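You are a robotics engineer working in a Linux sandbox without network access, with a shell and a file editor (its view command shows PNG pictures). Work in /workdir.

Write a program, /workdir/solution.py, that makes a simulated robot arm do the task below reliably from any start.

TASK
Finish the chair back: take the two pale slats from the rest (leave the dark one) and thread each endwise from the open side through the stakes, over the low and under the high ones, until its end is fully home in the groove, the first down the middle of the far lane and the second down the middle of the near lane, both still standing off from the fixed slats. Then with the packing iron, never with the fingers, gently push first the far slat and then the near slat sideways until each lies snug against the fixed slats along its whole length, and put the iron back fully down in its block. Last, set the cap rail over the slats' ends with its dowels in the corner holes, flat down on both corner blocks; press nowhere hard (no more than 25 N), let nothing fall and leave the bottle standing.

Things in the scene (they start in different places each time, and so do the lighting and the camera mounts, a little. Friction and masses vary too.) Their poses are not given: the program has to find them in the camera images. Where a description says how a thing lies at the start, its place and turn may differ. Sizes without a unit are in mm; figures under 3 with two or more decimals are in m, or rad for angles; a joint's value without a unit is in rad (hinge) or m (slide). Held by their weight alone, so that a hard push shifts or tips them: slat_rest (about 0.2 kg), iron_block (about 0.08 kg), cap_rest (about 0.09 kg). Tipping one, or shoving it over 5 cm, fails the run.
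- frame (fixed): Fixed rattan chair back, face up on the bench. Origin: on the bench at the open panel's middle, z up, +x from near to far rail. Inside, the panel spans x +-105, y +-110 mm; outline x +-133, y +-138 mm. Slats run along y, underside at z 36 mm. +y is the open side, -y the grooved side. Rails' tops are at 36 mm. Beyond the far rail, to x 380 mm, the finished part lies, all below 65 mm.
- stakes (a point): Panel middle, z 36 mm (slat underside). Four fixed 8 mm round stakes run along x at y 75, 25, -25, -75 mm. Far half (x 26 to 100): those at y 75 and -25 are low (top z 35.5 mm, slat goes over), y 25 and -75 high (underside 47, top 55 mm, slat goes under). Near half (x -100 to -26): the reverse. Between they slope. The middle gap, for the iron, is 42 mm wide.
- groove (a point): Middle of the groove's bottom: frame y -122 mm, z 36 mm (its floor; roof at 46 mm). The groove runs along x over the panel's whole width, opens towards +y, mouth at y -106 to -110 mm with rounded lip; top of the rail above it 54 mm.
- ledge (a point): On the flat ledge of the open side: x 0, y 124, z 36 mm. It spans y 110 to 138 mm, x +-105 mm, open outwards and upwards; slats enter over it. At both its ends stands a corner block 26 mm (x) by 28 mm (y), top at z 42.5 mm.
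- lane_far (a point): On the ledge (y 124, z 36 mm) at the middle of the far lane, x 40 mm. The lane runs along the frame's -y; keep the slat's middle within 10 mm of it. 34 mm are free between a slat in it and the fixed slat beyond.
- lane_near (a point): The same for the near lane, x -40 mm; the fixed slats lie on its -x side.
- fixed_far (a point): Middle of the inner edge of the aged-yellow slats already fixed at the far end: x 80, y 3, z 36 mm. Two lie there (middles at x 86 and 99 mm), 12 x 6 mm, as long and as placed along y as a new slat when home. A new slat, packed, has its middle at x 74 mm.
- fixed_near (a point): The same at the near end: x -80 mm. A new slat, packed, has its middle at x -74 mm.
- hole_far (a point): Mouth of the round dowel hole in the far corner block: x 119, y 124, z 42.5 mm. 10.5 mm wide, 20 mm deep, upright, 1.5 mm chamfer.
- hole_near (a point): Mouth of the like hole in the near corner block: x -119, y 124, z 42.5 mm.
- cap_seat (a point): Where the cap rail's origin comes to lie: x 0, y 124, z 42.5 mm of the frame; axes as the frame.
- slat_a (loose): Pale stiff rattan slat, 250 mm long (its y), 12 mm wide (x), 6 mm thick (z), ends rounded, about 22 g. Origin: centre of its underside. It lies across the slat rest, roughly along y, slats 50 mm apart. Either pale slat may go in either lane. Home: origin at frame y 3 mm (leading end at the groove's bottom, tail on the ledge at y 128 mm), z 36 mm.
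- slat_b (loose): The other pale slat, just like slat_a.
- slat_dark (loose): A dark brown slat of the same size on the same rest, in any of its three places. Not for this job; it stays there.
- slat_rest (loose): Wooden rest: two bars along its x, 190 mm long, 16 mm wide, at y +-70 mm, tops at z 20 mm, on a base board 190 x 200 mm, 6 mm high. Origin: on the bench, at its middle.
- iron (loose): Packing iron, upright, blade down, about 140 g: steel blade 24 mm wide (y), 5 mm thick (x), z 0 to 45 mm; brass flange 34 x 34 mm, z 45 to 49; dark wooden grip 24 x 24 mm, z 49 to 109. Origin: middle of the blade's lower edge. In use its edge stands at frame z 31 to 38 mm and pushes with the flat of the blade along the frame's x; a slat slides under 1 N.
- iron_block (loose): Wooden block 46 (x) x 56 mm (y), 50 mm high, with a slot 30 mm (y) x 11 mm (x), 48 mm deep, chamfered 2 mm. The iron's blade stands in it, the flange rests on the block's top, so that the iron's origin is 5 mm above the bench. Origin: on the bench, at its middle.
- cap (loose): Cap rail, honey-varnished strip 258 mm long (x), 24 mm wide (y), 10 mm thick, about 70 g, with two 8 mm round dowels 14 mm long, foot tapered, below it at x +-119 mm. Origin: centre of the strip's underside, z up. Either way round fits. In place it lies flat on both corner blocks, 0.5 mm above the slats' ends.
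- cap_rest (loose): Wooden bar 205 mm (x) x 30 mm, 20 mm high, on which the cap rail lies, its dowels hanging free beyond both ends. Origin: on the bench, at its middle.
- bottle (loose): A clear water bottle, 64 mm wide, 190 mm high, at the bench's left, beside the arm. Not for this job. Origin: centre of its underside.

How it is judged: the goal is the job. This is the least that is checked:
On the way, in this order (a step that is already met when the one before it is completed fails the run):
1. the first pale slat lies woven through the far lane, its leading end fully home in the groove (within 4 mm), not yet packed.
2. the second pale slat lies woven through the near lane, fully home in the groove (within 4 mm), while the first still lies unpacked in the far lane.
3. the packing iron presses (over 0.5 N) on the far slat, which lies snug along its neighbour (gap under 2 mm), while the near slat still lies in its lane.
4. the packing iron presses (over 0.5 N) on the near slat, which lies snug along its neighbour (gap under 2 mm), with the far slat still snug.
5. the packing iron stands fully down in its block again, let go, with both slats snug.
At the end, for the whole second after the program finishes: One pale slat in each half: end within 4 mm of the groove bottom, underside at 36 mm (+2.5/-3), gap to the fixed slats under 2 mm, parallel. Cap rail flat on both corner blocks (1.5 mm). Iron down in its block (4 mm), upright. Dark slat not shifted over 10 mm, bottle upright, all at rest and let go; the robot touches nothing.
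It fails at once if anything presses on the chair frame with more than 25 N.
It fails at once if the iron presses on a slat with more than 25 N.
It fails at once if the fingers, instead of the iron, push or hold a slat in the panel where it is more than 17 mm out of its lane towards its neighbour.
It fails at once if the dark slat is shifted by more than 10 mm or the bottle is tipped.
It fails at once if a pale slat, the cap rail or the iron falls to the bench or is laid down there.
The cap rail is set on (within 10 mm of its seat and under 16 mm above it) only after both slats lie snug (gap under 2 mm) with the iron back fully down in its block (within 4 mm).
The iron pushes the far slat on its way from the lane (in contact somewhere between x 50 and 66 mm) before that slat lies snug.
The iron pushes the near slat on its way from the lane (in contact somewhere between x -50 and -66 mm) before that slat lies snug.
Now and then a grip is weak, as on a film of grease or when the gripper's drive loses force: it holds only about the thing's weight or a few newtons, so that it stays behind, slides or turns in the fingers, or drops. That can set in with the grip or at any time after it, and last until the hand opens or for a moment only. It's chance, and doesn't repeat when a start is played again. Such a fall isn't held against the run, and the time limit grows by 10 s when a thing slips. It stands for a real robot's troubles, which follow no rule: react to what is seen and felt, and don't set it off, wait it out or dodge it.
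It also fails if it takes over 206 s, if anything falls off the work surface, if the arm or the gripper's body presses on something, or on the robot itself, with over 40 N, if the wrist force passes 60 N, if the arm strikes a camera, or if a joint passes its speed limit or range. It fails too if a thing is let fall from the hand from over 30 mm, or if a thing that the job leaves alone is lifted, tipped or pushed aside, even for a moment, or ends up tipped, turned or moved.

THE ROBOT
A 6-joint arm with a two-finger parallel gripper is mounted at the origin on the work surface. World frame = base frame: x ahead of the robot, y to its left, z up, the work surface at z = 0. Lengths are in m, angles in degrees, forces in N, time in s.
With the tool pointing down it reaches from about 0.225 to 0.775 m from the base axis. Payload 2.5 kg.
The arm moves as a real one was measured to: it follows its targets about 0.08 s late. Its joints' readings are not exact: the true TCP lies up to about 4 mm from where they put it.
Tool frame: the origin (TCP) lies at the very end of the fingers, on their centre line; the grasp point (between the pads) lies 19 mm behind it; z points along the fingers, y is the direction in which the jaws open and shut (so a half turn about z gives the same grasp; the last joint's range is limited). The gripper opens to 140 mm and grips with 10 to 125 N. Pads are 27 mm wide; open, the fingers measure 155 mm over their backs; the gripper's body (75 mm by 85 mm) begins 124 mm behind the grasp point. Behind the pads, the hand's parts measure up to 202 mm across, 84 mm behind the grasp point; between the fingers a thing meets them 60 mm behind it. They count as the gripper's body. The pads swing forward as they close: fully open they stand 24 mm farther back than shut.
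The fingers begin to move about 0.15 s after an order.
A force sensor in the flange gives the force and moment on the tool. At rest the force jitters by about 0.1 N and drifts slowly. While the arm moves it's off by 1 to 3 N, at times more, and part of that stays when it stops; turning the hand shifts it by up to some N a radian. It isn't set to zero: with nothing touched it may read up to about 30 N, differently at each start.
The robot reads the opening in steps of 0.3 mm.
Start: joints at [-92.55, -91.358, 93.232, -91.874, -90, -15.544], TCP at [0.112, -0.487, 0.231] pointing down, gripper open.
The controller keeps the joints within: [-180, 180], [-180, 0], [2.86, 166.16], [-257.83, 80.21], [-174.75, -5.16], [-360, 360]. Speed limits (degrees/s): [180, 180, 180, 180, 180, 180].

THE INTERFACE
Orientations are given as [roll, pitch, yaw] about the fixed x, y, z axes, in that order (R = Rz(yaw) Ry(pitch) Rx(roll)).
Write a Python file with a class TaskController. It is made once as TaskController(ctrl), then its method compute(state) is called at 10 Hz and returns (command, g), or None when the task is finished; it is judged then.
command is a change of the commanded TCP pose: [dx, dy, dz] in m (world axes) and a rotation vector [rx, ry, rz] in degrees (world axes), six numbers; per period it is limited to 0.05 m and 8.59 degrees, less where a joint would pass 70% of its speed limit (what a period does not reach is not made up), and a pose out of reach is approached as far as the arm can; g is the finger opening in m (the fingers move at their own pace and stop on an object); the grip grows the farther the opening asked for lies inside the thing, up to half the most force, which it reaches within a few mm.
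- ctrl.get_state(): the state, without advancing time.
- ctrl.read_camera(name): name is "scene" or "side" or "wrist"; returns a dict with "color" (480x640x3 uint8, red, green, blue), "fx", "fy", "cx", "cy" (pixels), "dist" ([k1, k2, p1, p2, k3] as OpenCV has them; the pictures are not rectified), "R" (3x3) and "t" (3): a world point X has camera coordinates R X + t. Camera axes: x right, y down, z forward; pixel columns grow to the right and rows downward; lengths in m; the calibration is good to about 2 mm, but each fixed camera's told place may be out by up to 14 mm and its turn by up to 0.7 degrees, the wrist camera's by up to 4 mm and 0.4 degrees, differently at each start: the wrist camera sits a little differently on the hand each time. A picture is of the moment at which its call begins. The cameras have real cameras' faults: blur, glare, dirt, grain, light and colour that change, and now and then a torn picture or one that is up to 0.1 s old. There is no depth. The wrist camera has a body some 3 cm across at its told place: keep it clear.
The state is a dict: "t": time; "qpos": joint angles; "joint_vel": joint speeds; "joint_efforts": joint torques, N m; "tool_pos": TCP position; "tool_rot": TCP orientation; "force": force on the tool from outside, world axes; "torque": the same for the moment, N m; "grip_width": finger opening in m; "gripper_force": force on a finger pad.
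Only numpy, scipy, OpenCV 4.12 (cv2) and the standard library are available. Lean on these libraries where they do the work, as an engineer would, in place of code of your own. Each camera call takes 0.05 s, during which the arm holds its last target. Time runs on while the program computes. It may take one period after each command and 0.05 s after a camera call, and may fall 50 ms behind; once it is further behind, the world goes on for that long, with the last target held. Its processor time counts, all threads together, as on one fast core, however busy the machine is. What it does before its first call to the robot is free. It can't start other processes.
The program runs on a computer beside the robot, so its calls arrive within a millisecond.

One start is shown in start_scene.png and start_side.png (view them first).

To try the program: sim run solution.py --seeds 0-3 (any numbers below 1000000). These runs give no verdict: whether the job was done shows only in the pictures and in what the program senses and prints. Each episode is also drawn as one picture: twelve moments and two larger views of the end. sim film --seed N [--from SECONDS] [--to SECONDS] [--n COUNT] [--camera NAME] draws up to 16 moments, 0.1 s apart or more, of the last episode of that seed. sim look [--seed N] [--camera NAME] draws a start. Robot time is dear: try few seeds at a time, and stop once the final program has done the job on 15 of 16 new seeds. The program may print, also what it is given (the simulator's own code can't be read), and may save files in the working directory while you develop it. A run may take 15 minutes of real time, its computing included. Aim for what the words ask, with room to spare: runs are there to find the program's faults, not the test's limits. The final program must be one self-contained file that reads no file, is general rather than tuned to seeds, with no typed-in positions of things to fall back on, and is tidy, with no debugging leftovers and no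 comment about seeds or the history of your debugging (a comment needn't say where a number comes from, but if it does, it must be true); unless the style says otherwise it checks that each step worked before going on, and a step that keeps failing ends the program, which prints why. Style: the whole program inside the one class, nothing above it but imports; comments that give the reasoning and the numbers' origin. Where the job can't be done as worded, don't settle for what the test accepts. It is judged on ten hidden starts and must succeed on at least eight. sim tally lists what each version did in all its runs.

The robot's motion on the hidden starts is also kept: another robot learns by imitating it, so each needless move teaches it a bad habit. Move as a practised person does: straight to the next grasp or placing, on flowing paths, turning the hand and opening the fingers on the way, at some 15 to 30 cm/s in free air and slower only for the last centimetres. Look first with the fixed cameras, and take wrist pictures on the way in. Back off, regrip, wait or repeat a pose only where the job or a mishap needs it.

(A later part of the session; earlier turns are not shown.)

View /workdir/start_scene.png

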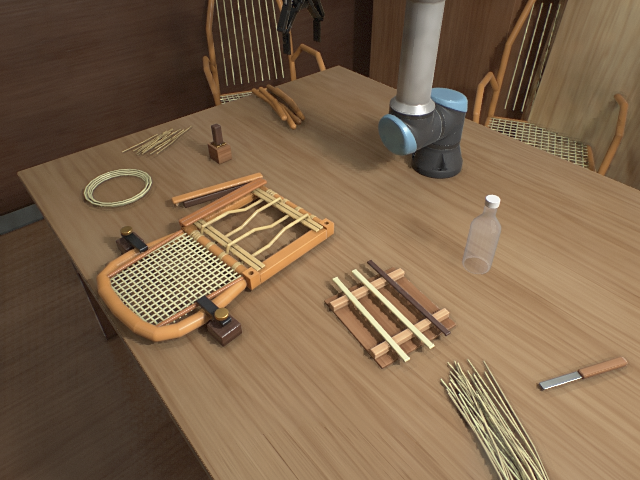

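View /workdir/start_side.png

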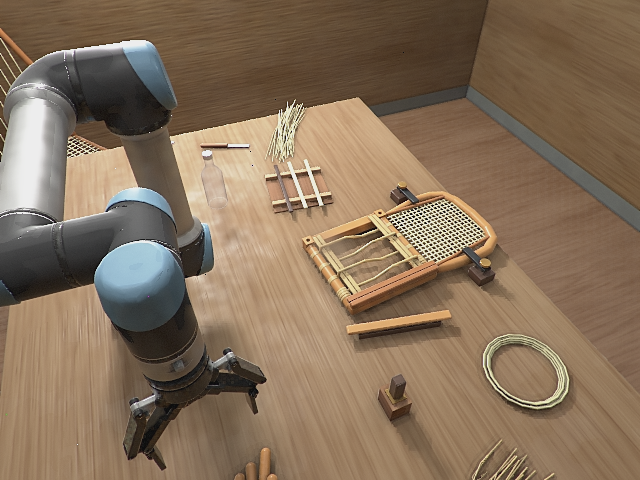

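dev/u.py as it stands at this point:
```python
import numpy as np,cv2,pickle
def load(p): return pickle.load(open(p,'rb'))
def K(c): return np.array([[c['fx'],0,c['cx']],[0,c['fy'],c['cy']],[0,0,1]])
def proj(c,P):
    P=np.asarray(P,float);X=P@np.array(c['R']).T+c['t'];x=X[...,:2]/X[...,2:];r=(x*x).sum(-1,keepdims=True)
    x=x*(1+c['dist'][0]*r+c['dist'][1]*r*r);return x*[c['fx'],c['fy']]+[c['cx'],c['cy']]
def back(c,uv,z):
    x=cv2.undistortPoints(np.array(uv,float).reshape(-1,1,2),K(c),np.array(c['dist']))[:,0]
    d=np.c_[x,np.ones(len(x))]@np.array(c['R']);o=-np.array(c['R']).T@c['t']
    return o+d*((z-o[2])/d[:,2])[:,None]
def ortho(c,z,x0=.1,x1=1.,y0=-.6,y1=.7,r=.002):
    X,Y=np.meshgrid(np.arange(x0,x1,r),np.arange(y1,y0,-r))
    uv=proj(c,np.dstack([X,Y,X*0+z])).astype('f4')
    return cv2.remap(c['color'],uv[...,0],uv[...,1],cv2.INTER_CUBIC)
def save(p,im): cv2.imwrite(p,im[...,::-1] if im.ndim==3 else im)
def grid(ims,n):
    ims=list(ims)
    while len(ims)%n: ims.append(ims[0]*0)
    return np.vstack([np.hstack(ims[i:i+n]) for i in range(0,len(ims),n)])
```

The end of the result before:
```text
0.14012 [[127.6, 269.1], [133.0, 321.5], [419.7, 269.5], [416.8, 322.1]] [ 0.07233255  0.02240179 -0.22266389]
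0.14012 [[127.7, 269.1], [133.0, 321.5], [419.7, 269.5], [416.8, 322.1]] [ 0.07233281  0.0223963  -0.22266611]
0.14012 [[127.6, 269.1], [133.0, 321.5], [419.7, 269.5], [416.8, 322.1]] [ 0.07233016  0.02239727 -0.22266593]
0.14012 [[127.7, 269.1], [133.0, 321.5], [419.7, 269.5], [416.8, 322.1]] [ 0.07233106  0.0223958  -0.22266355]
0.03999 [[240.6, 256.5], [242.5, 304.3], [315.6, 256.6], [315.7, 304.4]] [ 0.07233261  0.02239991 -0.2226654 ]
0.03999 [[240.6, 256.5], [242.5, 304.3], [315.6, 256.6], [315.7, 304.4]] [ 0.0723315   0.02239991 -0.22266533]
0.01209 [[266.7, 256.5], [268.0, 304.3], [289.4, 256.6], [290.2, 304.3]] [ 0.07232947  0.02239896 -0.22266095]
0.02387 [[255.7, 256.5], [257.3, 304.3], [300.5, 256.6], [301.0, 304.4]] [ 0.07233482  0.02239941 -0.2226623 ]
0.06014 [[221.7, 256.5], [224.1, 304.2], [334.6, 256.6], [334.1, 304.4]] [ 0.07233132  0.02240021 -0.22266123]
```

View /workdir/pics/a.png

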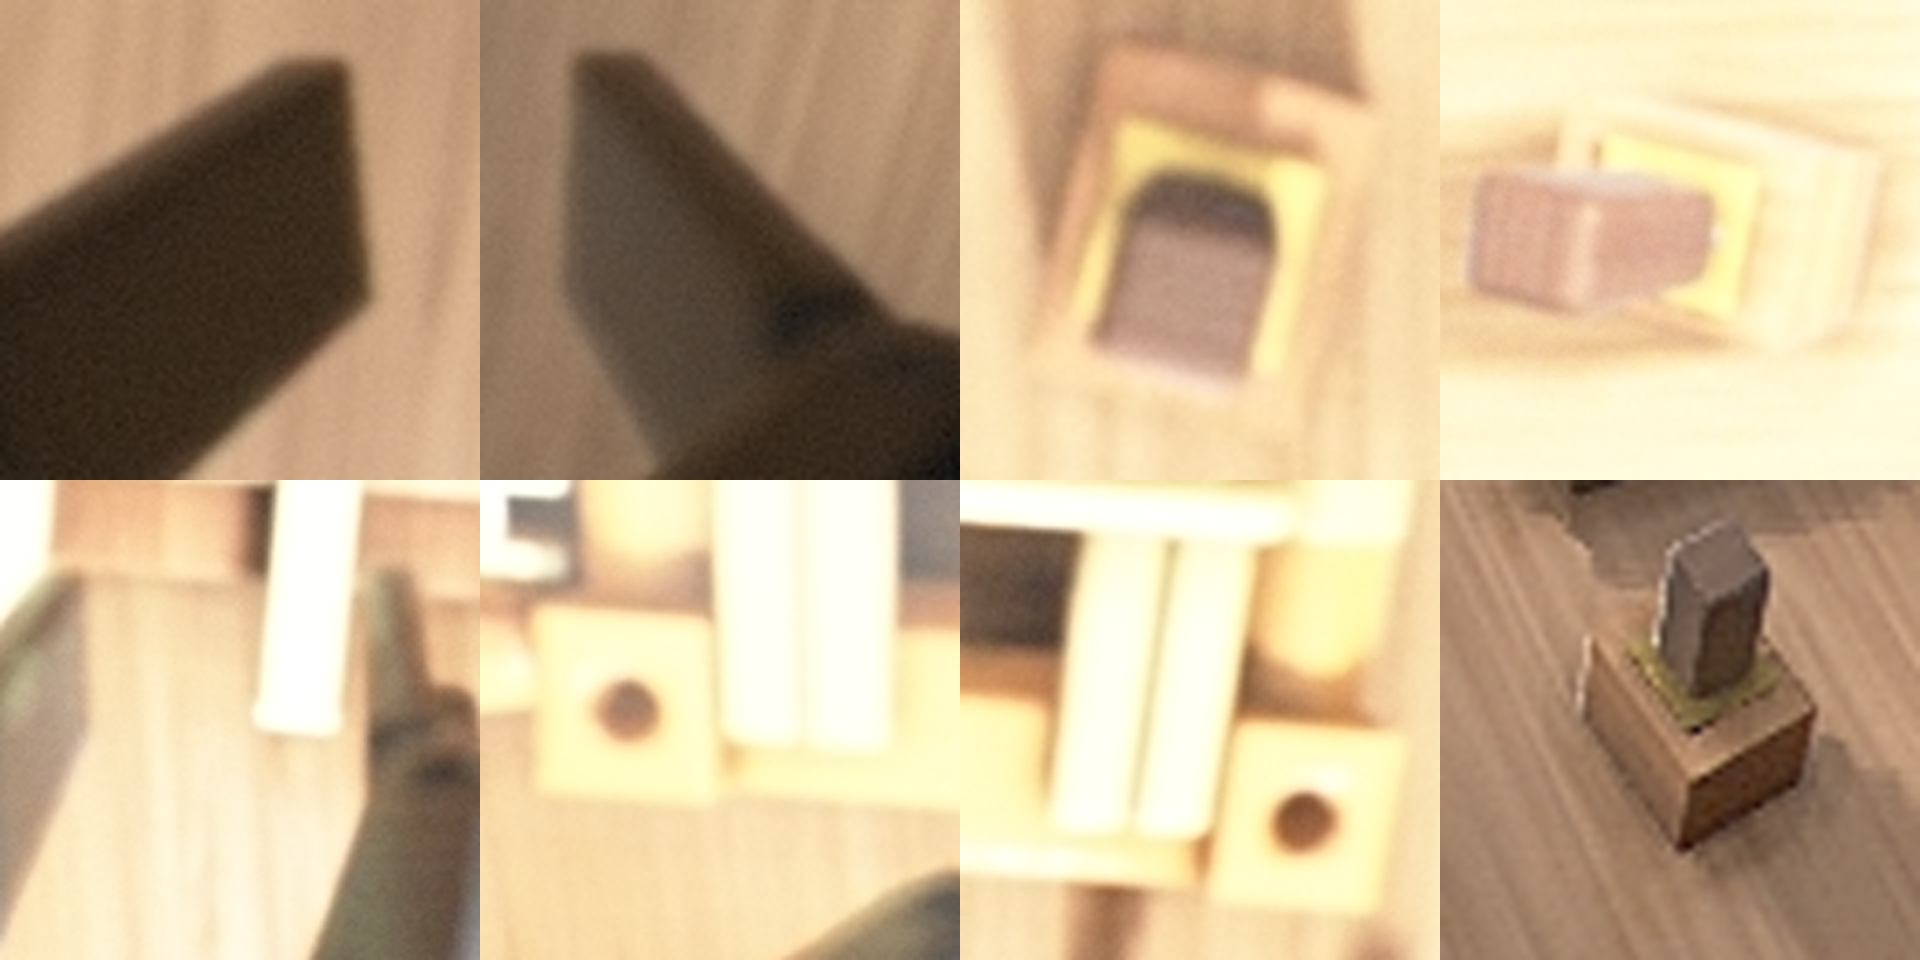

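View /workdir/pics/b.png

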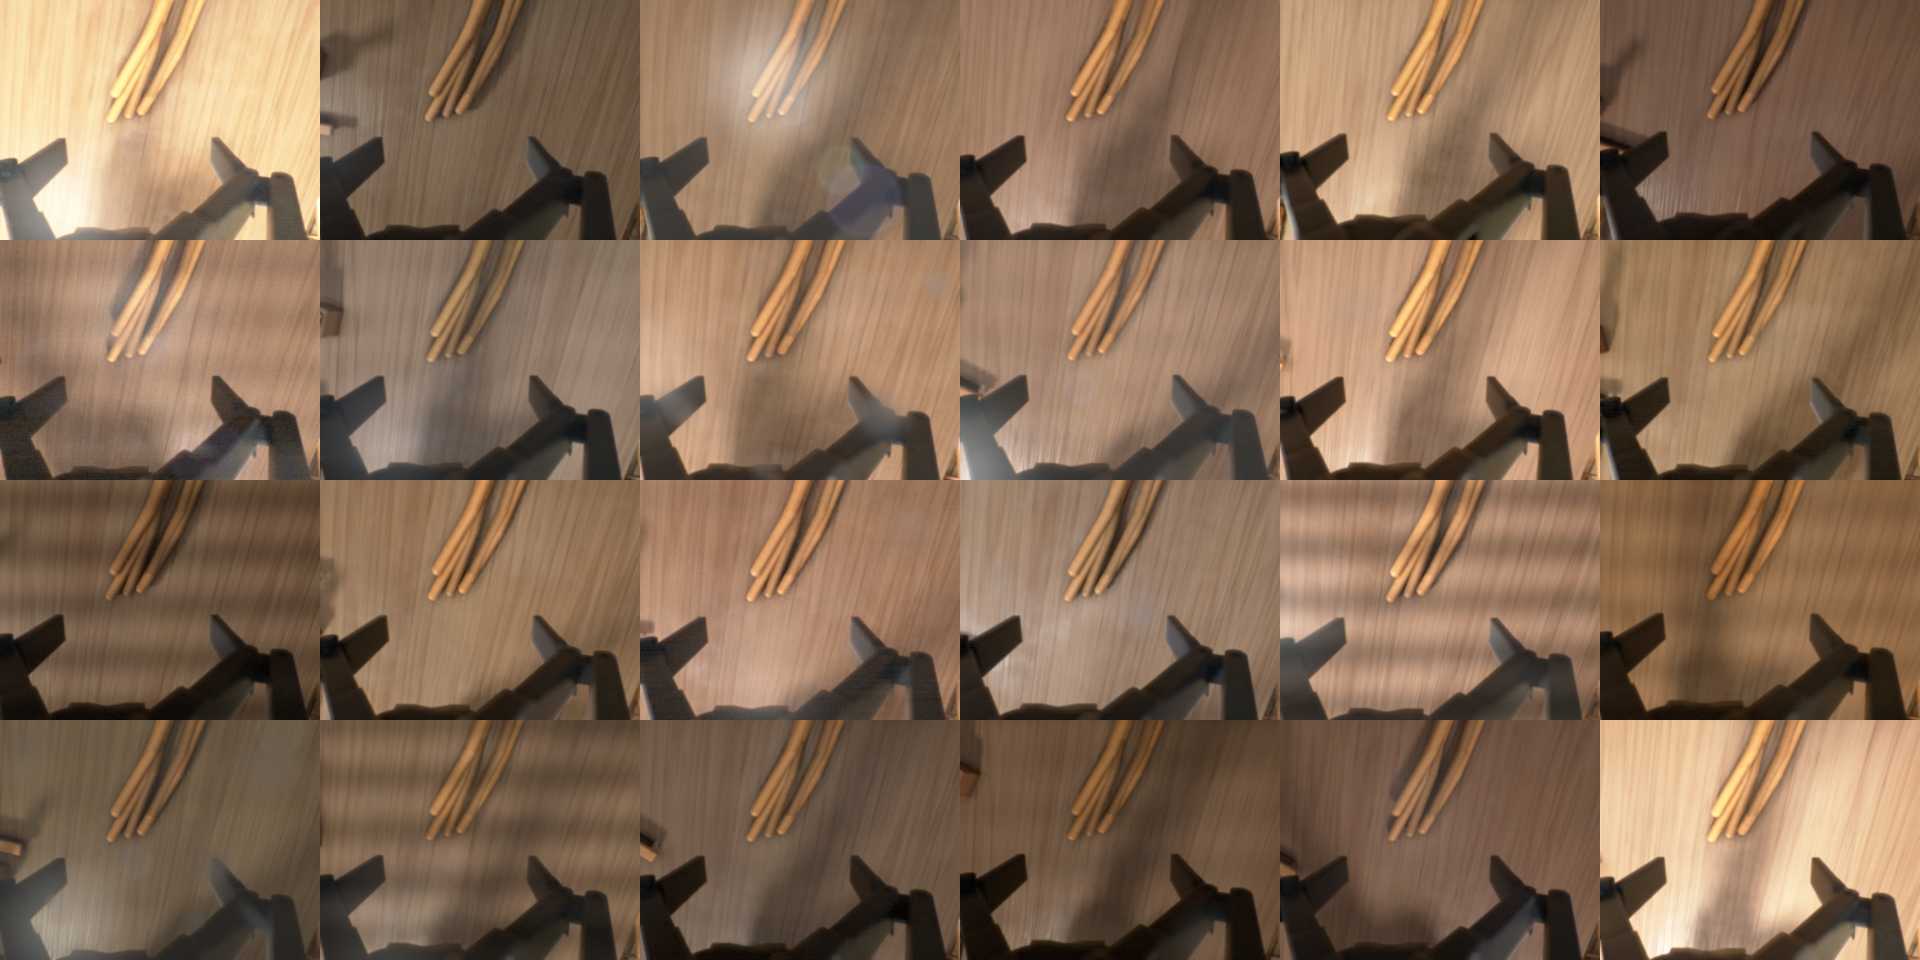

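```bash
cd /workdir/dev; cat > vis.py <<'E'
import cv2
import numpy as np
from scipy.ndimage import gaussian_filter1d
from scipy.spatial.transform import Rotation
from types import SimpleNamespace
class V:
    # ------------------------------------------------------------------ poses

    @staticmethod
    def pose(x=0.0, y=0.0, z=0.0, yaw=0.0):
        """4x4 pose of an upright thing."""
        c, s = np.cos(np.radians(yaw)), np.sin(np.radians(yaw))
        return np.array([[c, -s, 0, x], [s, c, 0, y], [0, 0, 1, z], [0, 0, 0, 1.0]])

    @staticmethod
    def yaw(pose):
        return np.degrees(np.arctan2(pose[1, 0], pose[0, 0]))

    @staticmethod
    def apply(pose, points):
        return np.asarray(points, float) @ pose[:3, :3].T + pose[:3, 3]

    # ----------------------------------------------------------------- models
    # A model is a table of short edge pieces. Columns: middle (3), half the piece (3), the normals
    # of the two faces that meet there (3 + 3; the second is zero for an edge that always shows),
    # the radius it is rounded with, and its tone: +1 brighter than what is around, -1 darker, 0 either.

    @staticmethod
    def edge(a, b, normal, tone, step=12, radius=0.0, other=(0, 0, 0)):
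        a, b = np.array(a, float), np.array(b, float)
        n = max(1, round(np.linalg.norm(b - a) / step))
        half = (b - a) / (2 * n)
        return np.array([[*(a + (2 * i + 1) * half), *half, *normal, *other, radius, tone] for i in range(n)])

    def box(self, low, high, tone, steps, radius=0.0):
        """All twelve edges of a box; those that form its outline are picked per view."""
        low, high = np.array(low, float) + radius, np.array(high, float) - radius
        axes, rows = np.eye(3), []
        for i, j, k in ((0, 1, 2), (1, 2, 0), (2, 0, 1)):
            for sj, sk in ((1, 1), (1, -1), (-1, 1), (-1, -1)):
                a = np.where(sj * axes[j] + sk * axes[k] > 0, high, low)
                b = a + axes[i] * (high - low)
                rows.append(self.edge(a, b, sj * axes[j], tone, steps[i], radius, sk * axes[k]))
        return np.vstack(rows)

    def rectangle(self, half_x, half_y, z, tone, step):
        return np.vstack([part for s in (1, -1) for part in (
            self.edge((-half_x, s * half_y, z), (half_x, s * half_y, z), (0, s, 0), tone, step),
            self.edge((s * half_x, -half_y, z), (s * half_x, half_y, z), (s, 0, 0), tone, step))])

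    def build_models(self):
        edge, box = self.edge, self.box
        frame, holes, rest, fingers = [], [], [], []
        for s in (1, -1):
            for i, y in enumerate((75, 25, -25, -75)):
                z = 31.5 if (i % 2 == 0) == (s > 0) else 51
                frame += [edge((s * 28, y, z), (s * 76, y, z), (0, side, 0), 1, 16, 4) for side in (1, -1)]
            for y0, y1 in ((-102, -84), (-66, -34), (-16, 16), (34, 66), (84, 108)):
                frame.append(edge((s * 83, y0, 39), (s * 83, y1, 39), (-s, 0, 0), 1, 16, 3))
            frame.append(edge((s * 133, 112, 42.5), (s * 133, 136, 42.5), (s, 0, 0), 0))
            frame.append(edge((s * 109, 138, 42.5), (s * 131, 138, 42.5), (0, 1, 0), 0))
            for angle in np.radians(np.arange(0, 360, 30)):
                out, along = np.array([np.cos(angle), np.sin(angle), 0]), np.array([-np.sin(angle), np.cos(angle), 0])
                rim = np.array([s * 119, 124, 41]) + 5.25 * out
                holes.append(edge(rim - along, rim + along, out, -1))
            rest.append(box((-95, s * 70 - 8, 19), (95, s * 70 + 8, 20), 1, (16, 8, 9)))
            fingers += [edge((-12, s * 70, -24), (12, s * 70, -24), (0, -s, 1), -1, 3),
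                        edge((13.5, s * 71.5, -24), (13.5, s * 76, -24), (1, 0, 1), -1, 1.5),
                        edge((13.5, s * 77.5, -27), (13.5, s * 77.5, -72), (1, s, 0), -1, 6),
                        edge((-13.5, s * 70, -27), (-13.5, s * 70, -60), (-1, -s, 0), -1, 6)]
        rest += [edge((x + s * 6, -110, 26), (x + s * 6, 110, 26), (s, 0, 0), 0, 24)
                 for x in (-50, 0, 50) for s in (1, -1)]
        iron = [box((-12, -12, 49), (12, 12, 109), -1, (6, 6, 10), 2), self.rectangle(17, 17, 49, 1, 9)]
        block = [box((-23, -28, -5), (23, 28, 45), 0, (14, 14, 16))]
        parts = {"frame": frame + holes, "rest": rest, "fingers": fingers, "iron": iron, "stand": iron + block,
                 "slat": [box((-6, -125, 0), (6, 125, 6), 1, (3, 14, 9), 2)],
                 "cap": [box((-129, -12, 0), (129, 12, 10), 1, (14, 4, 9), 2)]}
        colours = {"fingers": (0.5, 0.4, 0.1), "slat": (0, 0.6, 0.4), "cap": (0.6, 0.9, -0.5)}
        return {name: SimpleNamespace(edges=np.vstack(rows), colour=np.float32([colours.get(name, (0.2, 0.8, 0))]))
                for name, rows in parts.items()}

    # ----------------------------------------------------------------- vision

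    def view(self, raw, state=None):
        K = np.array([[raw["fx"], 0, raw["cx"]], [0, raw["fy"], raw["cy"]], [0, 0, 1]])
        E = np.eye(4); E[:3,:3]=raw['R']; E[:3,3]=np.array(raw['t'])*1000
        image = raw['color']
        if np.any(raw['dist']): image = cv2.undistort(image,K,np.array(raw['dist']))
        free=np.zeros(image.shape[:2],np.uint8); free[6:-6,6:-6]=1
        v=SimpleNamespace(image=image,P=K@E[:3],eye=np.linalg.inv(E)[:3,3],focal=raw['fx'],free=free)
        if state is not None:
            T=np.eye(4);T[:3,:3]=Rotation.from_euler('xyz',state['tool_rot'],degrees=True).as_matrix();T[:3,3]=state['tool_pos']*1000
            v.tool=T; v.width=state['grip_width']*1000
        return v

    def mask(self,view):
        half=view.width/2
        tip=-24*(half/70)**3
        for s in (1,-1):
            pad=[(x,s*y,z) for x in (-17,16) for y in (half-1.5,half+10) for z in (tip,tip-70)]
            link=[(x,s*y,z) for x in (-22,22) for y,z in ((half-3,tip-65),(half+32,tip-65),(2,-150),(72,-150))]
            for part in (pad,link):
                cv2.fillConvexPoly(view.free,cv2.convexHull(np.int32(self.project(view,self.apply(view.tool,part)))),0)
        view.free[450:]=0
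        return view

    @staticmethod
    def project(view, points):
        h = points @ view.P[:, :3].T + view.P[:, 3]
        return h[..., :2] / h[..., 2:]

    def outline(self, view, model, pose):
        """The model's edge pieces that show in this view, with their outward normals in the picture."""
        rows, turn = model.edges, pose[:3, :3].T
        point = self.apply(pose, rows[:, :3])
        half, first, second = rows[:, 3:6] @ turn, rows[:, 6:9] @ turn, rows[:, 9:12] @ turn
        ray = point - view.eye
        out = np.cross(half, ray)
        out *= (np.sign(np.sum(out * (first + second), 1)) / (np.linalg.norm(out, axis=1) + 1e-9))[:, None]
        point = point + out * rows[:, 12:13]
        pixel = self.project(view, point)
        along = self.project(view, point + half) - pixel
        length = np.linalg.norm(along, axis=1)
        normal = along[:, ::-1] * (1, -1) / (length[:, None] + 1e-9)
        normal *= np.sign(np.sum(normal * (self.project(view, point + out) - pixel), 1))[:, None]
        keep = (np.sum(first * ray, 1) * np.sum(second * ray, 1) <= 0) & (length > 0.3)
        return point[keep], pixel[keep], along[keep], normal[keep], rows[keep, 13]

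    def search(self, view, name, centre, reach, yaws, cell=3.0, allowed=None):
        """Best pose on a grid of shifts (+-reach) and turns about `centre`, and its score (0 to 1)."""
        model = self.models[name]
        grey = cv2.transform(view.image.astype(np.float32), model.colour)
        blur = max(0.8, 0.6 * cell * view.focal / np.linalg.norm(centre[:3, 3] - view.eye))
        grey = cv2.log(cv2.GaussianBlur(np.maximum(grey, 0) + 15, (0, 0), blur))
        gx, gy = (cv2.Sobel(grey, cv2.CV_32F, *order, scale=blur / 8) for order in ((1, 0), (0, 1)))
        scale = view.free / (cv2.magnitude(gx, gy) + 0.03)
        gx, gy = gx * scale, gy * scale
        nx, ny = (np.broadcast_to(reach, 2) / cell).astype(int)
        rim = int(np.linalg.norm(model.edges[:, :3], axis=1).max() / cell) + 4
        corner = centre[:2, 3] - cell * np.array([nx + rim, ny + rim])
        size = (2 * (nx + rim) + 1, 2 * (ny + rim) + 1)
        places = np.dstack(np.meshgrid(np.arange(-nx, nx + 1), np.arange(-ny, ny + 1))) * cell + centre[:2, 3]
        weight = 1.0 if allowed is None else allowed(places)
        levels, best = {}, (centre, -1.0)
        for yaw in yaws:
            pose = self.pose(yaw=yaw) @ centre
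            pose[:3, 3] = centre[:3, 3]
            points, _, _, normals, tones = self.outline(view, model, pose)
            cells = np.rint((points[:, :2] - centre[:2, 3]) / cell).astype(int) + rim
            score = np.zeros(places.shape[:2], np.float32)
            for (i, j), z, (a, b), tone in zip(cells.tolist(), (np.rint(points[:, 2] / 2) * 2).tolist(), normals.tolist(), tones.tolist()):
                if z not in levels:
                    plane = view.P @ np.array([[cell, 0, corner[0]], [0, cell, corner[1]], [0, 0, z], [0, 0, 1]])
                    levels[z] = [cv2.warpPerspective(g, plane, size, flags=cv2.INTER_LINEAR | cv2.WARP_INVERSE_MAP)
                                 for g in (gx, gy)]
                u, v = (g[j:j + 2 * ny + 1, i:i + 2 * nx + 1] for g in levels[z])
                rise = cv2.addWeighted(u, a, v, b, 0)
                score += -tone * rise if tone else np.abs(rise)
            _, top, _, (i, j) = cv2.minMaxLoc(score * weight / len(points))
            if top > best[1]:
                pose[:2, 3] = places[j, i]
                best = (pose, top)
        return best

    def fit(self, view, name, guess, doubt, reaches=(7, 4, 3)):
        """Pull the model's edges onto the picture's."""
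        model = self.models[name]
        grey = cv2.transform(view.image.astype(np.float32), model.colour)
        prior = np.diag(1 / np.square([*doubt, 0.7]).clip(1e-8))
        pose, total = guess.copy(), np.zeros(7)
        for reach in reaches:
            pieces = self.outline(view, model, pose)
            column, row = np.clip(np.rint(pieces[1]).astype(int), 0, np.array(grey.shape[::-1]) - 1).T
            seen = view.free[row, column] > 0
            if seen.sum() < 8:
                return SimpleNamespace(pose=guess, support=0.0, count=0, spread=np.array(doubt, float))
            point, pixel, along, normal, tone = (part[seen] for part in pieces)
            steps = np.arange(-reach - 3, reach + 3.1, 0.5)
            comb = (pixel[:, None, None] + np.linspace(-0.8, 0.8, 5)[:, None, None] * along[:, None, None]
                    + steps[:, None] * normal[:, None, None]).astype(np.float32)
            profile = cv2.remap(grey, comb.reshape(len(pixel), -1, 2), None, cv2.INTER_LINEAR,
                                borderMode=cv2.BORDER_REPLICATE).reshape(comb.shape[:3]).mean(1)
            rise = 2 * gaussian_filter1d(profile, 2, order=1) / (profile.mean(1, keepdims=True) + 15)
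            rise = np.where(tone[:, None] != 0, -tone[:, None] * rise, np.abs(rise))[:, 5:-5]
            steps = steps[6:-6]
            left, mid, right = rise[:, :-2], rise[:, 1:-1], rise[:, 2:]
            peaks = np.where((mid > left) & (mid >= right), mid, 0) * np.exp(-0.5 * (steps / reach) ** 2)
            at = np.arange(len(pixel)), peaks.argmax(1)
            offset = steps[at[1]] + 0.25 * (right[at] - left[at]) / np.maximum(2 * mid[at] - left[at] - right[at], 1e-6)
            trust = np.clip((peaks[at] - 0.005) / 0.02, 0, 1)
            lever = point - pose[:3, 3]
            moves = [*np.eye(3), *(np.cross(np.radians(axis), lever) for axis in np.eye(3))]
            J = np.column_stack([np.sum((self.project(view, point + 0.01 * m) - pixel) * normal, 1) * 100
                                 for m in moves] + [tone])
            total[6], step = 0, np.zeros(7)
            for scale in (reach, 2, 1, 0.7, 0.7):
                weight = trust / (1 + ((offset - J @ step) / scale) ** 2) / 0.7 ** 2
                information = J.T @ (J * weight[:, None]) + prior
                step = np.linalg.solve(information, J.T @ (weight * offset) - prior @ total)
            total += step
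            pose[:3, :3] = Rotation.from_rotvec(step[3:6], degrees=True).as_matrix() @ pose[:3, :3]
            pose[:3, 3] += step[:3]
        good = (np.abs(offset - J @ step) < 1.2) & (trust > 0.15)
        return SimpleNamespace(pose=pose, support=good.mean(), count=good.sum(), bias=step[6], dbg=(pixel,normal,offset,good,offset-J@step,point),
                               spread=np.sqrt(np.diag(np.linalg.inv(information)))[:6])
    def __init__(self): self.models=self.build_models()
    def draw(self,im,view,name,pose,k=1,col=(0,255,0)):
        _,px,al,_,_=self.outline(view,self.models[name],pose)
        for p,a in zip(px,al): cv2.line(im,tuple(np.int32(((p-a*.6+.5)*k-.5)*16)),tuple(np.int32(((p+a*.6+.5)*k-.5)*16)),col,1,cv2.LINE_AA,4)
    def f(self,p): return np.r_[p[:3,3],self.yaw(p)].round(2)
E
cat > t1.py <<'E'
from u import *; from vis import *; import time
cv2.setNumThreads(1)
np.set_printoptions(precision=2,suppress=True,linewidth=200)
v=V(); ims={'scene':[],'side':[]}; A=[];Rs=[]
for s in range(24):
    d=load(f'../data/start_{s}.pkl'); print('--',s)
    for n in ('scene','side'):
        w=v.view(d[n][0]); im=w.image.copy(); t=time.time(); o=[]
        F,sc=v.search(w,'frame',v.pose(520,0,0),(260,560),range(-24,25,3)); r=v.fit(w,'frame',F,(5,5,0,0,0,3),(3,2)); F=r.pose; v.draw(im,w,'frame',F); o+=[v.f(F),round(sc,2)]
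        def off(p):
            q=(p-F[:2,3])@F[:2,:2]; return (abs(q[...,1])>150)|(q[...,0]<-150)
        for nm,z,ys in (('rest',0,range(-39,40,3)),('cap',20,range(-44,45,2)),('stand',5,range(-45,46,10))):
            p,sc=v.search(w,nm,v.pose(520,300 if nm=='rest' else -350,z),(260,300),ys,allowed=off); r=v.fit(w,nm,p,(5,5,0,0,0,5),(3,2));v.draw(im,w,nm,r.pose); o+=[nm,v.f(np.linalg.inv(F)@r.pose)[[0,1,3]].round(),round(sc,2)]
        print(n[:4],*o,round(time.time()-t,2)); ims[n].append(im[80:420,80:500] if n=='scene' else im[130:470,180:600])
    for k in (0,1):
        w=v.view(d['wrist'][k],d['st']); r=v.fit(w,'fingers',w.tool,(4,4,3,.2,.2,.3),(14,6,3,3)); e=np.linalg.inv(w.tool)@r.pose
        print('fing',v.f(e),round(r.support,2),round(r.bias,2)); A.append(v.f(e)); Rs.append(r.dbg[4])
print(np.mean(A,0),np.std(A,0)); print(np.median(Rs,0))
save('../pics/a.png',grid(ims['scene'],5));save('../pics/b.png',grid(ims['side'],5))
E
python3 t1.py
```

```text
-- 0
scen [ 574.96 -134.5     0.     -5.94] 0.72 rest [-109.  313.   -1.] 0.59 cap [  24. -234.  -13.] 0.75 stand [ -16. -316.   -8.] 0.43 0.24
side [ 573.66 -133.09   -0.     -6.23] 0.73 rest [-111.  306.   -1.] 0.66 cap [  24. -232.  -14.] 0.77 stand [ -24. -345.  -10.] 0.42 0.22
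fing [-2.31  1.29  1.02 -0.45] 1.0 1.5
fing [-2.34  1.29  0.99 -0.44] 1.0 1.36
-- 1
scen [570.4  -91.24  -0.     5.5 ] 0.67 rest [ 51. 422. -17.] 0.62 cap [ -68. -275.   -4.] 0.71 stand [-130. -367.   39.] 0.36 0.23
side [ 551.21 -113.2    -0.      5.44] 0.69 rest [ 50. 422. -17.] 0.64 cap [ -73. -279.   -4.] 0.62 stand [-150. -403.  -19.] 0.44 0.22
fing [-1.66 -2.11  1.37 -0.26] 0.98 1.37
fing [-1.71 -2.1   1.27 -0.24] 0.98 1.34
-- 2
scen [537.7  -62.3   -0.    -4.91] 0.65 rest [-146.  384.    9.] 0.62 cap [  80. -296.    6.] 0.69 stand [ -44. -211.   31.] 0.38 0.23
side [555.15 -67.3    0.    -4.94] 0.7 rest [-149.  389.    8.] 0.59 cap [  82. -307.    6.] 0.77 stand [ -49. -224.   16.] 0.44 0.22
fing [-2.89  1.33  2.88  0.1 ] 1.0 1.1
fing [-2.88  1.35  2.93  0.1 ] 1.0 1.12
-- 3
scen [ 596.5  -107.16   -0.      1.13] 0.7 rest [ -6. 341. -10.] 0.62 cap [ -22. -207.    1.] 0.79 stand [-117. -266.   24.] 0.36 0.23
side [ 597.1  -112.84   -0.      1.15] 0.63 rest [ -8. 333. -10.] 0.66 cap [ -21. -203.    0.] 0.78 stand [-133. -296.   14.] 0.36 0.22
fing [-0.    0.29  0.34 -0.28] 1.0 1.21
fing [-0.01  0.3   0.36 -0.26] 1.0 1.2
-- 4
scen [531.93 -82.41   0.    -4.71] 0.63 rest [-73. 389. -13.] 0.63 cap [ -80. -204.    6.] 0.56 stand [  63. -335.   20.] 0.36 0.23
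side [538.65 -73.57  -0.    -5.36] 0.68 rest [-77. 380. -13.] 0.58 cap [ -70. -197.    7.] 0.76 stand [  61. -338.    7.] 0.43 0.21
fing [ 0.63  0.41  5.07 -0.37] 1.0 1.13
fing [ 0.62  0.41  5.1  -0.36] 1.0 1.14
-- 5
scen [ 535.95 -158.08    0.     -2.21] 0.66 rest [ 60. 311. -23.] 0.61 cap [ -89. -215.   -6.] 0.79 stand [ -57. -267.   -6.] 0.4 0.23
side [ 532.89 -129.32    0.     -2.62] 0.6 rest [ 56. 306. -22.] 0.37 cap [ -86. -213.   -6.] 0.64 stand [ -65. -289.   -6.] 0.39 0.21
fing [ 2.94  1.48  3.73 -0.04] 0.98 1.36
fing [ 2.93  1.51  3.74 -0.02] 1.0 1.35
-- 6
scen [570.79 -81.57  -0.    -1.2 ] 0.7 rest [-18. 345.   1.] 0.6 cap [   5. -234.    1.] 0.75 stand [ -95. -336.    8.] 0.38 0.23
side [570.73 -60.31   0.    -1.49] 0.67 rest [-18. 343.   0.] 0.66 cap [   3. -235.    1.] 0.8 stand [-110. -358.    4.] 0.41 0.22
fing [-0.55  1.52 -0.67 -0.25] 1.0 1.21
fing [-0.56  1.5  -0.92 -0.27] 1.0 1.16
-- 7
scen [ 527.96 -138.51    0.     -3.55] 0.73 rest [-14. 313.  -9.] 0.61 cap [  39. -205.    7.] 0.72 stand [-108. -346.    1.] 0.4 0.23
side [ 535.81 -134.26   -0.     -3.  ] 0.69 rest [-16. 311.  -9.] 0.6 cap [  41. -207.    6.] 0.78 stand [-110. -355.   -8.] 0.48 0.21
fing [-0.67 -0.49  1.06 -0.28] 1.0 1.03
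fing [-0.7  -0.49  1.05 -0.27] 1.0 1.0
-- 8
scen [602.24 -53.08   0.     3.22] 0.72 rest [-77. 305.  -3.] 0.54 cap [ -35. -219.  -15.] 0.7 stand [-125. -440.  -37.] 0.36 0.23
side [589.14 -61.8   -0.     3.46] 0.72 rest [-82. 295.  -3.] 0.69 cap [ -34. -213.  -15.] 0.73 stand [-137. -457.  -20.] 0.44 0.22
fing [-1.1  -0.59  1.29  0.08] 1.0 1.19
fing [-1.1  -0.62  1.36  0.08] 1.0 1.19
-- 9
scen [564.42 -65.04  -0.     3.39] 0.67 rest [ 40. 345.   5.] 0.6 cap [ -94. -276.  -22.] 0.74 stand [ -94. -364.   43.] 0.43 0.23
side [554.48 -67.23  -0.     3.57] 0.68 rest [ 38. 347.   5.] 0.57 cap [ -97. -280.  -22.] 0.57 stand [-105. -387.   29.] 0.4 0.21
fing [ 0.17  2.23  1.28 -0.15] 1.0 1.27
fing [ 0.17  2.24  1.29 -0.15] 1.0 1.3
-- 10
scen [ 571.94 -119.33   -0.     -5.  ] 0.68 rest [-84. 442.  19.] 0.64 cap [ -18. -285.   -9.] 0.77 stand [ -38. -341.   -7.] 0.43 0.24
side [ 573.46 -110.83    0.     -4.34] 0.69 rest [-85. 447.  19.] 0.67 cap [ -22. -292.   -9.] 0.72 stand [ -55. -382.    0.] 0.35 0.21
fing [-2.44 -2.31  3.79 -0.27] 1.0 1.08
fing [-2.43 -2.31  3.84 -0.28] 1.0 1.08
-- 11
scen [569.09 -78.33   0.    -5.38] 0.73 rest [-76. 380.   0.] 0.69 cap [ -28. -241.    9.] 0.75 stand [ -79. -369.   11.] 0.37 0.22
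side [578.28 -51.81   0.    -5.44] 0.67 rest [-81. 380.   0.] 0.61 cap [ -26. -242.    9.] 0.76 stand [ -88. -393.   24.] 0.47 0.21
fing [-3.13  2.25  3.55 -0.03] 0.8 1.41
fing [-3.2   2.18  3.47 -0.02] 0.8 1.24
-- 12
scen [551.44   5.22  -0.    -4.63] 0.6 rest [-49. 325.  18.] 0.55 cap [ -28. -262.  -11.] 0.67 stand [  14. -382.  -20.] 0.38 0.22
side [538.51  10.09  -0.    -3.58] 0.68 rest [-55. 323.  18.] 0.64 cap [ -30. -263.  -11.] 0.68 stand [  -0. -415.  -25.] 0.55 0.21
fing [ 1.11 -0.06 -0.75 -0.1 ] 1.0 1.28
fing [ 1.12 -0.07 -0.8  -0.12] 1.0 1.25
-- 13
scen [554.59 -98.75   0.    -3.46] 0.73 rest [-102.  315.   -4.] 0.61 cap [   0. -343.    6.] 0.74 stand [ -87. -218.   37.] 0.45 0.22
side [558.57 -98.42  -0.    -3.35] 0.77 rest [-106.  311.   -4.] 0.65 cap [   2. -340.    7.] 0.72 stand [ -97. -241.   27.] 0.46 0.2
fing [-0.01  2.73  0.68 -0.01] 1.0 1.34
fing [ 0.01  2.73  0.64 -0.02] 1.0 1.35
-- 14
scen [579.07 -56.85  -0.     4.64] 0.59 rest [-10. 337.  -3.] 0.65 cap [ -49. -213.    1.] 0.71 stand [ -90. -292.   -2.] 0.4 0.22
side [569.58 -79.58  -0.     5.34] 0.61 rest [-10. 337.  -3.] 0.52 cap [ -52. -219.    1.] 0.65 stand [-111. -324.    2.] 0.43 0.21
fing [-1.67  1.26  1.31 -0.2 ] 1.0 1.27
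fing [-1.66  1.27  1.34 -0.22] 1.0 1.31
-- 15
scen [555.47 -87.04  -0.    -6.3 ] 0.6 rest [ 26. 372.  -4.] 0.58 cap [ -12. -152.   -0.] 0.66 stand [  59. -290.   51.] 0.37 0.22
side [ 555.15 -105.6    -0.     -5.85] 0.71 rest [ 25. 375.  -4.] 0.59 cap [ -17. -200.   -1.] 0.67 stand [  49. -322.   36.] 0.58 0.21
fing [ 0.08 -3.34 -0.72 -0.16] 1.0 1.27
fing [ 0.11 -3.35 -0.71 -0.16] 1.0 1.28
-- 16
scen [567.98 -17.14  -0.    -2.18] 0.54 rest [ 33. 361.  17.] 0.47 cap [  66. -314.   25.] 0.65 stand [  -4. -215.  -23.] 0.28 0.22
side [561.27 -49.21  -0.    -1.39] 0.68 rest [ 34. 368.  17.] 0.66 cap [  67. -325.   25.] 0.78 stand [ -23. -257.  -17.] 0.47 0.21
fing [-2.33  0.04  0.22 -0.02] 1.0 1.24
fing [-2.34  0.03  0.21 -0.01] 1.0 1.22
-- 17
scen [582.87 -85.3    0.    -1.37] 0.66 rest [-66. 347.   2.] 0.61 cap [ -14. -215.   -2.] 0.69 stand [ -89. -325.   20.] 0.42 0.22
side [567.06 -86.6   -0.    -1.53] 0.69 rest [-69. 342.   2.] 0.65 cap [ -14. -213.   -2.] 0.74 stand [ -91. -329.   10.] 0.45 0.21
fing [ 2.18 -0.07 -0.51  0.1 ] 1.0 1.12
fing [ 2.22 -0.08 -0.43  0.08] 1.0 1.13
-- 18
scen [538.79  38.94  -0.    -5.89] 0.64 rest [-113.  284.    2.] 0.58 cap [  45. -407.    3.] 0.62 stand [ -51. -313.   -5.] 0.35 0.23
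side [530.8   40.59  -0.    -5.43] 0.51 rest [-120.  288.    1.] 0.48 cap [   4. -428.    4.] 0.67 stand [ -70. -357.    4.] 0.57 0.21
fing [-2.25  1.12 -0.42 -0.09] 0.98 1.15
fing [-2.27  1.07 -0.38 -0.11] 0.98 1.13
-- 19
scen [550.97 -45.7    0.    -4.91] 0.68 rest [-65. 316.   6.] 0.61 cap [  36. -262.    2.] 0.75 stand [ -65. -346.    7.] 0.43 0.22
side [563.39 -40.54  -0.    -5.12] 0.66 rest [-68. 310.   6.] 0.61 cap [  38. -262.    2.] 0.7 stand [ -73. -368.   13.] 0.42 0.21
fing [-0.74 -1.69  2.13  0.1 ] 1.0 1.02
fing [-0.74 -1.69  2.18  0.1 ] 1.0 1.03
-- 20
scen [ 588.47 -110.9    -0.     -0.43] 0.76 rest [ 49. 311.  -7.] 0.64 cap [-102. -326.  -26.] 0.7 stand [ -31. -219.   37.] 0.4 0.23
side [ 595.87 -110.58   -0.      0.86] 0.72 rest [ 47. 304.  -7.] 0.64 cap [-104. -321.  -25.] 0.69 stand [ -45. -239.   26.] 0.38 0.22
fing [-0.33  0.45  0.33 -0.22] 1.0 1.09
fing [-0.33  0.43  0.27 -0.22] 1.0 1.07
-- 21
scen [550.94 -41.39  -0.    -5.45] 0.6 rest [-146.  323.    1.] 0.59 cap [  71. -317.   -5.] 0.6 stand [ -63. -461.  -29.] 0.25 0.22
side [539.39 -48.42  -0.    -5.56] 0.62 rest [-145.  318.    1.] 0.58 cap [  69. -315.   -4.] 0.56 stand [ -79. -493.  -13.] 0.37 0.22
fing [ 1.07  0.82  1.17 -0.14] 1.0 1.13
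fing [ 1.08  0.83  1.19 -0.14] 1.0 1.17
-- 22
scen [533.19  24.9   -0.     1.94] 0.73 rest [ 37. 306.  24.] 0.61 cap [ -63. -395.  -24.] 0.69 stand [ -21. -321.    7.] 0.42 0.23
side [544.23  26.61   0.     1.81] 0.67 rest [ 34. 309.  24.] 0.64 cap [ -62. -403.  -24.] 0.73 stand [ -23. -334.    6.] 0.51 0.22
fing [-1.47  1.08  3.82 -0.3 ] 1.0 1.15
fing [-1.44  1.03  3.74 -0.31] 1.0 1.14
-- 23
scen [553.45 -12.27  -0.    -5.34] 0.71 rest [-153.  302.   -5.] 0.63 cap [   6. -267.   24.] 0.74 stand [  75. -328.   -0.] 0.39 0.23
side [544.37 -24.93  -0.    -4.58] 0.61 rest [-156.  302.   -5.] 0.61 cap [   7. -269.   24.] 0.72 stand [  68. -351.   15.] 0.44 0.22
fing [-1.42  1.03 -1.2   0.07] 1.0 1.25
fing [-1.41  1.02 -1.23  0.06] 1.0 1.25
[-0.7   0.36  1.28 -0.13] [1.54 1.48 1.7  0.16]
[ 0.11  0.12 -0.02  0.11  0.15  0.03 -0.06  0.01  0.   -0.05 -0.08  0.07  0.04 -0.01 -0.02 -0.02 -0.08 -0.13 -0.12 -0.07 -0.02 -0.1  -0.16 -0.22 -0.25 -0.09 -0.01 -0.07 -0.02 -0.03 -0.03  0.02  0.02
  0.03  0.09  0.06 -0.1  -0.08 -0.08 -0.08 -0.03 -0.02 -0.09 -0.08  0.1   0.08  0.04 -0.06 -0.17 -0.17]
```

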